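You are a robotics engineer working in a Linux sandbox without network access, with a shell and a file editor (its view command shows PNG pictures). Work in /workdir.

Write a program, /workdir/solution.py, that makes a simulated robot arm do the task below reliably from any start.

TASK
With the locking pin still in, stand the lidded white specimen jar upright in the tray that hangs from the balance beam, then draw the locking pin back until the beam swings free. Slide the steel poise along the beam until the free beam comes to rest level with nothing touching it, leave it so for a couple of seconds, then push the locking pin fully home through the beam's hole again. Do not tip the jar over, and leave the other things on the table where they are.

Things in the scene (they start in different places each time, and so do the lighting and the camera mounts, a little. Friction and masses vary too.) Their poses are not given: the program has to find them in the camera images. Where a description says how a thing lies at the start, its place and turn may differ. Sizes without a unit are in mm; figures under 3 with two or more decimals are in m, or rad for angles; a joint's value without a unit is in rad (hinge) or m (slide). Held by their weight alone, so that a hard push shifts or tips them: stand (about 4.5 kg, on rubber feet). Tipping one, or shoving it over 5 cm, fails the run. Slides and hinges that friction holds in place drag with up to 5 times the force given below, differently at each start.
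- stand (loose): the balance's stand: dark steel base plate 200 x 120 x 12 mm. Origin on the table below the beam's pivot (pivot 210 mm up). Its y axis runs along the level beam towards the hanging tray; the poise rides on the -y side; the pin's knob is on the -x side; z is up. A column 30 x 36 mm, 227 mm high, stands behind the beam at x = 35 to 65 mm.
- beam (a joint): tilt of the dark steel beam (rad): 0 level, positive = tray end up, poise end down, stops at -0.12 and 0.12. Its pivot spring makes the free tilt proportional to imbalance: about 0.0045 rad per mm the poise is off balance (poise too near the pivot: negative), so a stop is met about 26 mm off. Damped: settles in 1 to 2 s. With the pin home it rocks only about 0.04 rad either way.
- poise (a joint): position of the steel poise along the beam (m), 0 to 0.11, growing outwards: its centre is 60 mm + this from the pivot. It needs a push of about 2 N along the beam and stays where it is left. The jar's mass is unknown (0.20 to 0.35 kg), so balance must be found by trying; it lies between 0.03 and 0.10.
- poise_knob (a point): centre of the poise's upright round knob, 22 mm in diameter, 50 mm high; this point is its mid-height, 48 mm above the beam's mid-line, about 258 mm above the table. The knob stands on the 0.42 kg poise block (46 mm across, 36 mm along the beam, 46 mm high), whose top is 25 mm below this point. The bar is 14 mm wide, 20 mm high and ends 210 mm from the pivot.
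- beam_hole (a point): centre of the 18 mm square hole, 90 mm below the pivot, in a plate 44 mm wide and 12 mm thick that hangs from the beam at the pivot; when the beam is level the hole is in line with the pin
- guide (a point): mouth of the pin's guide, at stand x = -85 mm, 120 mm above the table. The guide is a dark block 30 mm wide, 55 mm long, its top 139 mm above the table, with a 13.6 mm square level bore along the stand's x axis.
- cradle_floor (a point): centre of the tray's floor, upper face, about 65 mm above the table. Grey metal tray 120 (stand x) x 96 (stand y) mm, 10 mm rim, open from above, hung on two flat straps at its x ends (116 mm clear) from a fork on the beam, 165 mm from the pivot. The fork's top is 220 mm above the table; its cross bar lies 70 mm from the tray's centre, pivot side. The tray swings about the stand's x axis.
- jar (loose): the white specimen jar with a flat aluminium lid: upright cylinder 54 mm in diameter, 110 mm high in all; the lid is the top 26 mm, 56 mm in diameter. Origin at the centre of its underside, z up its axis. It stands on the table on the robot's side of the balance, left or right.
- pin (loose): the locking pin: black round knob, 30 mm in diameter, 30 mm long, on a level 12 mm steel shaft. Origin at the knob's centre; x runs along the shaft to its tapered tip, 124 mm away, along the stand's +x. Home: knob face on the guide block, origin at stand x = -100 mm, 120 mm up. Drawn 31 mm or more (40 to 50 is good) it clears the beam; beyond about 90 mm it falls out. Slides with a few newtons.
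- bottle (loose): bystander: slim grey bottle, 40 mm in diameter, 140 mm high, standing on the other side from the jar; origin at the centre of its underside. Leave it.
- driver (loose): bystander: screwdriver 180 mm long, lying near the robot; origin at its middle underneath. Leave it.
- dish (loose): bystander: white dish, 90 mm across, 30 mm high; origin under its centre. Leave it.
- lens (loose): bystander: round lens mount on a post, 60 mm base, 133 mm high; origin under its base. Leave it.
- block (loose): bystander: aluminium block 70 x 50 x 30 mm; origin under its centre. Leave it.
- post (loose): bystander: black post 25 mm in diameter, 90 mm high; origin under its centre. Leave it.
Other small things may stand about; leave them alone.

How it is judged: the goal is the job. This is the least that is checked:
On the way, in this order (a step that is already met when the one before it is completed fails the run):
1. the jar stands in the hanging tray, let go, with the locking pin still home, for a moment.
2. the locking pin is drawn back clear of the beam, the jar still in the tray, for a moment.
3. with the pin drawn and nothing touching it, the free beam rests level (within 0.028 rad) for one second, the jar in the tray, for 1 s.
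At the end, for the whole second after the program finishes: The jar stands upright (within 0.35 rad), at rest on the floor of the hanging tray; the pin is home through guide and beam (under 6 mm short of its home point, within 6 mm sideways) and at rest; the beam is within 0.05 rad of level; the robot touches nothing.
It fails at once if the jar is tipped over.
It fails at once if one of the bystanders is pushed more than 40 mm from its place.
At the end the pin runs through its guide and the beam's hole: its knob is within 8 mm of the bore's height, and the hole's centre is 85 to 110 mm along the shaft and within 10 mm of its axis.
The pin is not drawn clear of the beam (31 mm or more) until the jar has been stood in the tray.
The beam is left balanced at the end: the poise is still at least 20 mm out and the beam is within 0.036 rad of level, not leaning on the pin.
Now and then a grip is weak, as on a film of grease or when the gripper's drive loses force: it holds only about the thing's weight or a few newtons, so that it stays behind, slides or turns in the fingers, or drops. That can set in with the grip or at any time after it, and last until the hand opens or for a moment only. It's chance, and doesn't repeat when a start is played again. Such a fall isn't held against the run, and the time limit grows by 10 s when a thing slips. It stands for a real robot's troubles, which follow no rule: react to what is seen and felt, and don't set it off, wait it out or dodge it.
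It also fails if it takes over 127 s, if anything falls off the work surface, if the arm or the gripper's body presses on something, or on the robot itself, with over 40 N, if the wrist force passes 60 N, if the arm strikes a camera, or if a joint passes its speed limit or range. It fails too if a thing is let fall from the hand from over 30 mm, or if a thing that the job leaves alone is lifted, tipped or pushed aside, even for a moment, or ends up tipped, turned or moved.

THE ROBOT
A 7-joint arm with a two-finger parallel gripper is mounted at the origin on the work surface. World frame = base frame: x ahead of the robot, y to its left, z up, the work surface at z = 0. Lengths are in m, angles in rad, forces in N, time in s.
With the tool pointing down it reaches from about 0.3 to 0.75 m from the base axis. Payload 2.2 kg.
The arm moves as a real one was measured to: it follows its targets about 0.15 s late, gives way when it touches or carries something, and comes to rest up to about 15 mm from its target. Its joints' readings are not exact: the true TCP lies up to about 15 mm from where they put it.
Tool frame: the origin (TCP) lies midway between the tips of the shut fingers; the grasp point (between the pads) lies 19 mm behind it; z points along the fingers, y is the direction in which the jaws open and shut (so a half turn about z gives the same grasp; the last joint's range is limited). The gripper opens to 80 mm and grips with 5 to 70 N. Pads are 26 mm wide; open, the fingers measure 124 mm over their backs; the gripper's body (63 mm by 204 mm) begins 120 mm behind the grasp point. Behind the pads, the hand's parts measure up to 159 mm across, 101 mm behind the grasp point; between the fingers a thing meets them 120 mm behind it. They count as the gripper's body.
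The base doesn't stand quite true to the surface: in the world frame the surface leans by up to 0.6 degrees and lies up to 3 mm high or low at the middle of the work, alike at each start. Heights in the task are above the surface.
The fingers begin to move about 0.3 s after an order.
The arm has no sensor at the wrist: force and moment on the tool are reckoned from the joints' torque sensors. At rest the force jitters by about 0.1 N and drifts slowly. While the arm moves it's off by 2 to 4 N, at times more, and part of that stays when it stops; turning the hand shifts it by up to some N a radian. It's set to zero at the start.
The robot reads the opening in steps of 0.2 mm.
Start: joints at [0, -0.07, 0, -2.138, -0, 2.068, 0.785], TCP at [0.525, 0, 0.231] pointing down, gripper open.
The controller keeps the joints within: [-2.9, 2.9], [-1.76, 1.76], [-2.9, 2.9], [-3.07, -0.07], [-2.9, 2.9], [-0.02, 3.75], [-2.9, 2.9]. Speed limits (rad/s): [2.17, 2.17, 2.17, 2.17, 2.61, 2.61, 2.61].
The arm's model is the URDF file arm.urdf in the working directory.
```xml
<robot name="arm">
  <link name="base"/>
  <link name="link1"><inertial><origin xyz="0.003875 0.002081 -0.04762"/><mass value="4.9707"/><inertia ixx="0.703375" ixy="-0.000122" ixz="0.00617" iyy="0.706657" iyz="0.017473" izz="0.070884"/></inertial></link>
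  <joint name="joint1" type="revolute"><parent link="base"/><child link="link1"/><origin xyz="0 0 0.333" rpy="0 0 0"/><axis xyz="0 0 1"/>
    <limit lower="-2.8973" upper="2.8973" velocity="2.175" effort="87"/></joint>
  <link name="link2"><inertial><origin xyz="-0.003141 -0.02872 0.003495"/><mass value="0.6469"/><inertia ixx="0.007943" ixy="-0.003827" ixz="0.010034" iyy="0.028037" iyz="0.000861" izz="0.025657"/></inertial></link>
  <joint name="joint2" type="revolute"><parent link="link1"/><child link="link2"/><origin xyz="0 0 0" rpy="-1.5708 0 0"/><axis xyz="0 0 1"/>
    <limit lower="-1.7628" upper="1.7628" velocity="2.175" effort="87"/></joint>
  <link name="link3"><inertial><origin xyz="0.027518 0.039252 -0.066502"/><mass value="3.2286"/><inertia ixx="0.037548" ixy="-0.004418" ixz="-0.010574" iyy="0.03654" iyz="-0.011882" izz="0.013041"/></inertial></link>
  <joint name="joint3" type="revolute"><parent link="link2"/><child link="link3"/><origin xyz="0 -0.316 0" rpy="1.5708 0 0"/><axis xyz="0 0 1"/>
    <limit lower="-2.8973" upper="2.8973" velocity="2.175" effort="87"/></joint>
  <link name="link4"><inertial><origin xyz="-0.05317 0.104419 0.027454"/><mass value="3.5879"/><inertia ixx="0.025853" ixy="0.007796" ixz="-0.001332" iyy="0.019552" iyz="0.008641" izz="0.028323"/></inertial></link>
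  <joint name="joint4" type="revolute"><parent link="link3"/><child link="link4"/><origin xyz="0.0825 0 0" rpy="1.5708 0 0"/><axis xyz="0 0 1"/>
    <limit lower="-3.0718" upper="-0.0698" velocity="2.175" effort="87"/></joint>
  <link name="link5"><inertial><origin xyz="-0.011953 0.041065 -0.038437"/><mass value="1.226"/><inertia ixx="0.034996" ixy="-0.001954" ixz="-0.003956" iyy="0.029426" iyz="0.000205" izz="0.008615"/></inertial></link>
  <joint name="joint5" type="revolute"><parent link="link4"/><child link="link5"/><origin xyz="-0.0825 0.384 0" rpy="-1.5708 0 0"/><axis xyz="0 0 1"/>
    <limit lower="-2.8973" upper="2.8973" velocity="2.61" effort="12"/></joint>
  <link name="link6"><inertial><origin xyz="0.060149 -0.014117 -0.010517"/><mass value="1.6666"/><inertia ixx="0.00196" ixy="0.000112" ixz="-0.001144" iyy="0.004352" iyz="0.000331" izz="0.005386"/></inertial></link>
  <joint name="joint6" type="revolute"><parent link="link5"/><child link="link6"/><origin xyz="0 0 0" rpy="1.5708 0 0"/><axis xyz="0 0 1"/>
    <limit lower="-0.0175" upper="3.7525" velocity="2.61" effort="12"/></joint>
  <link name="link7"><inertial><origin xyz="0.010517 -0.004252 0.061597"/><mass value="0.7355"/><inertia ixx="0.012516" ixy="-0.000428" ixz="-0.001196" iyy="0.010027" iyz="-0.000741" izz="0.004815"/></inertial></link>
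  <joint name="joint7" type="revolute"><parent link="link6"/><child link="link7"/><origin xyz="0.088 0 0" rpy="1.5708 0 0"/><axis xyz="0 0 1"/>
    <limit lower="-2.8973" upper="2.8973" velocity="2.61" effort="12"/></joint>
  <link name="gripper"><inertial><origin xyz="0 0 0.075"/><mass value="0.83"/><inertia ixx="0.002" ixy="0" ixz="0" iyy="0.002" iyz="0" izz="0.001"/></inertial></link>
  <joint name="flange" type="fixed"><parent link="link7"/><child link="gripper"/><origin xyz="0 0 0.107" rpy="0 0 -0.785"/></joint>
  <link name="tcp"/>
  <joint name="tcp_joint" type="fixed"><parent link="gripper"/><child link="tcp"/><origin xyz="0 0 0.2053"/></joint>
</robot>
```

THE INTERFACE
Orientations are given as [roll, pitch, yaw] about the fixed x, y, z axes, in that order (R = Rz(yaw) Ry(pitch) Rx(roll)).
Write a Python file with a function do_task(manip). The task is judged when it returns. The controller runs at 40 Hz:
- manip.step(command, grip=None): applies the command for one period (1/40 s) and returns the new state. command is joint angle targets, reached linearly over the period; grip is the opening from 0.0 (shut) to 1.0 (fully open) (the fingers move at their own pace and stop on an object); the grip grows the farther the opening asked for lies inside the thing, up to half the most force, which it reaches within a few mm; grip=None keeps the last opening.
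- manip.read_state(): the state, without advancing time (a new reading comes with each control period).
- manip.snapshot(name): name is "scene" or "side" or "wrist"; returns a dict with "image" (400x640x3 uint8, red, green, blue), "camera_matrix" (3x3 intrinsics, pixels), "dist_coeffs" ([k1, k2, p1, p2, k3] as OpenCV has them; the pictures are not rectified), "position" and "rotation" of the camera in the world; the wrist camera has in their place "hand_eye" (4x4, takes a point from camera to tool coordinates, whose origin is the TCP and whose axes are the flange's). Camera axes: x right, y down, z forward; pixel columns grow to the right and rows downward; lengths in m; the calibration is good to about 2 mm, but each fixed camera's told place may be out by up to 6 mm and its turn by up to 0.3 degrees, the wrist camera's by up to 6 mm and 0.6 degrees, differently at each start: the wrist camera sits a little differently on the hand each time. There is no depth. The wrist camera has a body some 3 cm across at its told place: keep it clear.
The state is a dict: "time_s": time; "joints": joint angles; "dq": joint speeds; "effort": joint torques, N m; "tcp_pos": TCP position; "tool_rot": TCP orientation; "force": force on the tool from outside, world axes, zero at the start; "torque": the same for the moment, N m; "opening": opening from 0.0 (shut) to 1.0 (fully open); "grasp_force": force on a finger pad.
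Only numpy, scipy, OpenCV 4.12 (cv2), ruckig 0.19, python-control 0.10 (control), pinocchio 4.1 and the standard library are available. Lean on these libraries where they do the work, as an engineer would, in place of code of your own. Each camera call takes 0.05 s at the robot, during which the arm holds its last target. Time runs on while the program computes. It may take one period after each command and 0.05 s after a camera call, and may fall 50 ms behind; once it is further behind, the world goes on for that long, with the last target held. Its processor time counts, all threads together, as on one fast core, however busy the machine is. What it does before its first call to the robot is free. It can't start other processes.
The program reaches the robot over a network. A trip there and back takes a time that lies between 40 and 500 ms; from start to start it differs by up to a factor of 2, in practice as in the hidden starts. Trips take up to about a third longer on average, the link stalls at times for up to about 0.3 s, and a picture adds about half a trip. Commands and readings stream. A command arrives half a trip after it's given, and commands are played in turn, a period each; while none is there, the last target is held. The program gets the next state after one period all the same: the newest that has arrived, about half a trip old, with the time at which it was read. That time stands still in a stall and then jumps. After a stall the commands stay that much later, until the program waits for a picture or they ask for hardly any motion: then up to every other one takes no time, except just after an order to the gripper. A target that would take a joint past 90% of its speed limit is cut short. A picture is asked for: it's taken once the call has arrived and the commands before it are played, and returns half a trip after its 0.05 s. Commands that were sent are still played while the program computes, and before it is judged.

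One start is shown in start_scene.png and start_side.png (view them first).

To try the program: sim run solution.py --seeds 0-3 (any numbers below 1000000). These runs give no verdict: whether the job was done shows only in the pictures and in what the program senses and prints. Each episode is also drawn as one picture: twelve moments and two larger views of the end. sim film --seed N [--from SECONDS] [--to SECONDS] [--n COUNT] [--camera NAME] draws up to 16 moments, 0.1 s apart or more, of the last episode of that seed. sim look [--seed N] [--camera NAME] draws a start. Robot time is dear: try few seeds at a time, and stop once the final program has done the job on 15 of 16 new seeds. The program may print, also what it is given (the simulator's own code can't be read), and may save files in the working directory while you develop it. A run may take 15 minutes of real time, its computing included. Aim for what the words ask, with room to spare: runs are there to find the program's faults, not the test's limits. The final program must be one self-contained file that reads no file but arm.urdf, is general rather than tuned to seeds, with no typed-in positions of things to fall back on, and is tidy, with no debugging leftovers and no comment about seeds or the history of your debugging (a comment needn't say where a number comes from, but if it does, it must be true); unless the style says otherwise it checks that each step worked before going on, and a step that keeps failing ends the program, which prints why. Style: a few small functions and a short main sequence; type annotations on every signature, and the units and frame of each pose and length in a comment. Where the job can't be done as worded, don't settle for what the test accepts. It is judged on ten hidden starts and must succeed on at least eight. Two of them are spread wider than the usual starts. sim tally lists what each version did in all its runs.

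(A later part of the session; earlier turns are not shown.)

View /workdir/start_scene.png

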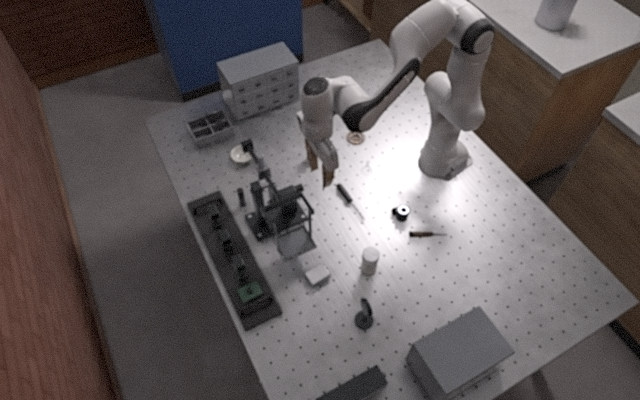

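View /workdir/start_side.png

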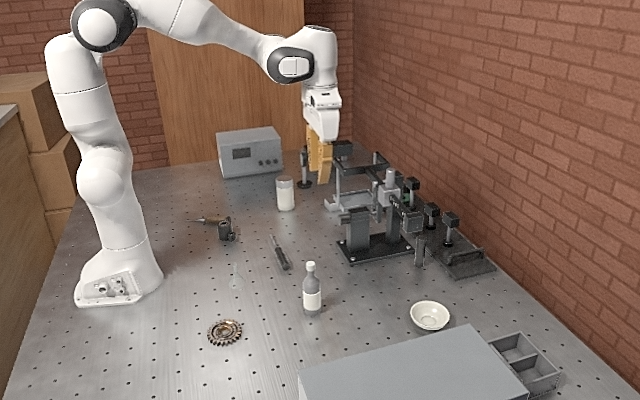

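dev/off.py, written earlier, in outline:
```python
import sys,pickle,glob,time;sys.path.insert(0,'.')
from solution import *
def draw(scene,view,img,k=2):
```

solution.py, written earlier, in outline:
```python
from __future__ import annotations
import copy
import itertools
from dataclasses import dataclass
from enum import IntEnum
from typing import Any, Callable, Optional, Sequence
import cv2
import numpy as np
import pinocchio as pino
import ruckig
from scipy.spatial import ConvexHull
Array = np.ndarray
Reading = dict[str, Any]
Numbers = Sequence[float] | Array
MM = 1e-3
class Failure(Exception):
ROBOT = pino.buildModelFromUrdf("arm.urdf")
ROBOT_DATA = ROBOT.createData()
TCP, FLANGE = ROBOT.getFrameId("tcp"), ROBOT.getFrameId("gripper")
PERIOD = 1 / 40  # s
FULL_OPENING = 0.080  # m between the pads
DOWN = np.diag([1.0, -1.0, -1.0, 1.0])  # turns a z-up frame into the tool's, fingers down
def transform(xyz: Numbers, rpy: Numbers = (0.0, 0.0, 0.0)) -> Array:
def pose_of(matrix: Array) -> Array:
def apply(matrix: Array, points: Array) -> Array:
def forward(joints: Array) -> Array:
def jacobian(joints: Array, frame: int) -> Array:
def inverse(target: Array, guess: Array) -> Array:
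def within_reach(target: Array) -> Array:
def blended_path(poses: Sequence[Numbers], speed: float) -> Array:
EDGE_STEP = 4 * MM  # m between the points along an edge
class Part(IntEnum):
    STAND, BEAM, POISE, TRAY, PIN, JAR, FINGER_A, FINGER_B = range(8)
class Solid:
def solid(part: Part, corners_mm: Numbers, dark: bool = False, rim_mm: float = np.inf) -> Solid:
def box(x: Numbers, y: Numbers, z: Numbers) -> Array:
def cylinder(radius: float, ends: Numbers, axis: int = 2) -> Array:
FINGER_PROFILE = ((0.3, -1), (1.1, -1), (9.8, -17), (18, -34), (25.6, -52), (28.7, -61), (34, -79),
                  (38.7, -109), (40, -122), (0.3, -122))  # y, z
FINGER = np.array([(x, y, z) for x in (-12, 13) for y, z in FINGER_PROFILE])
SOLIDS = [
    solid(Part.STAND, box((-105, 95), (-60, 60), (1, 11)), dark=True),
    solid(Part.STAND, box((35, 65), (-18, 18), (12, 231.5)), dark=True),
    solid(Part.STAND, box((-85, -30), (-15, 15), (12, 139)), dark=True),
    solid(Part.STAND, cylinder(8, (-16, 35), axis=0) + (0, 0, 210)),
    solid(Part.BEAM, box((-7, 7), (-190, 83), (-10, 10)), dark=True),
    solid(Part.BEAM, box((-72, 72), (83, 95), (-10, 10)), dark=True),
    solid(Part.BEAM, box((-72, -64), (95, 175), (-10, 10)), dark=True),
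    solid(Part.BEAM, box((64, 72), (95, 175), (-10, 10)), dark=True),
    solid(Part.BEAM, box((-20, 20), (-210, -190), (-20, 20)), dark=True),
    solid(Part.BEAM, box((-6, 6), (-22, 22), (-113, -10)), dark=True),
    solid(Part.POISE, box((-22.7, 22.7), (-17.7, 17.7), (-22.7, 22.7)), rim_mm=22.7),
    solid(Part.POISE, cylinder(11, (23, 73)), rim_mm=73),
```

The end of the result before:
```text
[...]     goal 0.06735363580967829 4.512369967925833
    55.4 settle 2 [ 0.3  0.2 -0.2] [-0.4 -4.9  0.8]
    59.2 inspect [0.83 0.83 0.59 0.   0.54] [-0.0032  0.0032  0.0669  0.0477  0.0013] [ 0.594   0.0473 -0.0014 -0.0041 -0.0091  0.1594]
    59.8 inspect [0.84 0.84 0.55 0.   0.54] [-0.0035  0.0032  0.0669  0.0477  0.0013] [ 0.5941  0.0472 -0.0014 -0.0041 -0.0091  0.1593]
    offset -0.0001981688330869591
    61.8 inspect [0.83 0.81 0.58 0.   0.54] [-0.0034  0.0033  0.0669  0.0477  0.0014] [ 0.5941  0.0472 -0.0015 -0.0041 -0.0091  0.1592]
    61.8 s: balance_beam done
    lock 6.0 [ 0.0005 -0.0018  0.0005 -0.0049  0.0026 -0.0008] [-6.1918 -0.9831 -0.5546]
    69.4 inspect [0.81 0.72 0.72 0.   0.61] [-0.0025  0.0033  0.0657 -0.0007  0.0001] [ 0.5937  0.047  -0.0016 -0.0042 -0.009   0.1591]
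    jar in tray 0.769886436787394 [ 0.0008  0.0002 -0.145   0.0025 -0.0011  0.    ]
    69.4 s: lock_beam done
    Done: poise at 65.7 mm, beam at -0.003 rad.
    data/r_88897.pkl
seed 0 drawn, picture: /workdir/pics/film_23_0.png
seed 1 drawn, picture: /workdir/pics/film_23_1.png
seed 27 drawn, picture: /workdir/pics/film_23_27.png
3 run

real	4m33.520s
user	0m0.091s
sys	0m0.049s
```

```bash
cd /workdir; cat > dev/t5.py <<'E'
from off import *
import solution as S,io,contextlib
R=[]
for f in sorted(glob.glob('data/r_*')):
    log,sh,fits=pickle.load(open(f,'rb'))
    if f.endswith('12534.pkl'):continue
    sc=Scene();sc.x=[x for x in fits if x[0]==1][-1][2].copy();print('empty tray:',end=' ');jar_in_tray(sc,View(sh[1],sh[1]['state']))
    R.append(([x for x in fits if x[0]==4][0][2],None,sh[2:5]))
S.SOLIDS[16:18]=[solid(Part.JAR,cylinder(20,(0,85))),solid(Part.JAR,cylinder(10,(125,140)),rim_mm=140)];S.lightness=lambda *a:1
for x,P,sh in pickle.load(open('data/surv.pkl','rb'))+R:
    V=[View(s,s['state']) for s in sh];sc=Scene();sc.x=x.copy();c=jar_candidates(sc,V);print('     world',apply(transform(x[STAND][:3],x[STAND][3:]),c[0])[:2].round(3),'stand',x[STAND][[0,1,5]].round(2))
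E
export OMP_NUM_THREADS=1 OPENBLAS_NUM_THREADS=1; python dev/t5.py; sim film --seed 27 --from 13 --to 40 --n 12 --camera side
```

```text
empty tray: jar in tray 0.3411907673019968 [-0.0302 -0.0258 -0.145   0.0036  0.0012  0.    ]
empty tray: jar in tray 0.16674221102751763 [-0.0321  0.0208 -0.145  -0.0002 -0.0002  0.    ]
empty tray: jar in tray 0.2255502817471618 [-0.0321  0.0294 -0.145   0.0051 -0.0002  0.    ]
empty tray: jar in tray 0.416469039161057 [-0.0256 -0.024  -0.145   0.0031  0.0028  0.    ]
empty tray: jar in tray 0.2980949801063358 [-0.0255 -0.023  -0.145   0.0003  0.0012  0.    ]
19.7 [-0.16   0.094] 7.6 [-0.001 -0.416] 3.6 [-0.004  0.16 ] 
     world [0.43  0.247] stand [ 0.58  0.13 -0.14]
29.7 [-0.322 -0.197] 11.0 [-0.322  0.433] 4.5 [-0.058  0.106] 
     world [ 0.358 -0.24 ] stand [ 0.67 -0.03  0.03]
16.8 [-0.106 -0.128] 5.6 [-0.13   0.361] 5.0 [ 0.023 -0.302] 
     world [ 0.413 -0.246] stand [ 0.53 -0.12 -0.05]
21.9 [-0.244 -0.149] 9.0 [-0.175  0.415] 5.5 [-0.415  0.28 ] 
     world [ 0.372 -0.219] stand [ 0.64 -0.11 -0.15]
24.5 [-0.284 -0.203] 10.4 [-0.284  0.406] 4.5 [-0.043  0.064] 
     world [ 0.391 -0.283] stand [ 0.66 -0.07  0.05]
19.9 [-0.178  0.295] 5.3 [-0.13  -0.317] 4.6 [-0.1    0.022] 
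     world [0.412 0.256] stand [ 0.61 -0.02  0.07]
24.4 [-0.238 -0.203] 7.4 [-0.172  0.307] 5.2 [-0.409  0.274] 
     world [ 0.393 -0.258] stand [ 0.65 -0.08 -0.09]
18.6 [-0.181 -0.194] 4.3 [-0.175  0.298] 4.2 [-0.1    0.031] 
     world [ 0.416 -0.303] stand [ 0.6  -0.11  0.  ]
19.3 [-0.175 -0.314] 7.6 [-0.199  0.184] 6.5 [-0.166 -0.365] 
     world [ 0.41  -0.234] stand [ 0.64  0.05 -0.17]
24.9 [-0.13   0.349] 10.1 [-0.008 -0.143] 4.9 [-0.049  0.142] 
     world [0.406 0.231] stand [ 0.51 -0.13 -0.07]
35.1 [-0.109  0.406] 7.0 [-0.28   0.253] 5.3 [-0.052 -0.167] 
     world [0.433 0.302] stand [ 0.54 -0.1   0.  ]
15.9 [-0.127 -0.185] 8.5 [-0.259  0.412] 6.1 [-0.286  0.22 ] 
     world [ 0.412 -0.261] stand [ 0.54 -0.08 -0.02]
31.5 [-0.076 -0.242] 8.1 [-0.199  0.439] 5.9 [0.005 0.55 ] 
     world [ 0.441 -0.332] stand [ 0.56 -0.11 -0.18]
27.0 [-0.302 -0.454] 4.8 [-0.379  0.115] 4.4 [ 0.041 -0.122] 
     world [ 0.403 -0.325] stand [0.66 0.16 0.1 ]
23.9 [-0.223  0.361] 12.5 [-0.274 -0.263] 5.3 [0.008 0.1  ] 
     world [0.455 0.327] stand [ 0.63 -0.06 -0.13]
33.0 [-0.154  0.31 ] 8.8 [-0.154  0.349] 6.6 [-0.211 -0.383] 
     world [0.447 0.294] stand [0.63 0.   0.1 ]
12.4 [-0.298 -0.454] 3.4 [-0.308 -0.514] 3.2 [-0.37   0.061] 
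     world [ 0.405 -0.325] stand [0.66 0.16 0.1 ]
30.9 [-0.13   0.349] 7.6 [ 0.005 -0.134] 4.3 [ 0.032 -0.098] 
     world [0.403 0.23 ] stand [ 0.51 -0.13 -0.06]
43.7 [-0.109  0.409] 6.9 [-0.064 -0.173] 5.8 [0.053 0.514] 
     world [0.433 0.305] stand [ 0.54 -0.1   0.  ]
25.1 [-0.079 -0.242] 6.0 [-0.199  0.439] 4.4 [0.005 0.544] 
     world [ 0.436 -0.331] stand [ 0.56 -0.11 -0.18]
23.6 [-0.196  0.214] 7.0 [-0.22  -0.335] 4.0 [-0.259 -0.32 ] 
     world [0.363 0.228] stand [0.59 0.05 0.16]
picture: /workdir/pics/part_0_27.png
```

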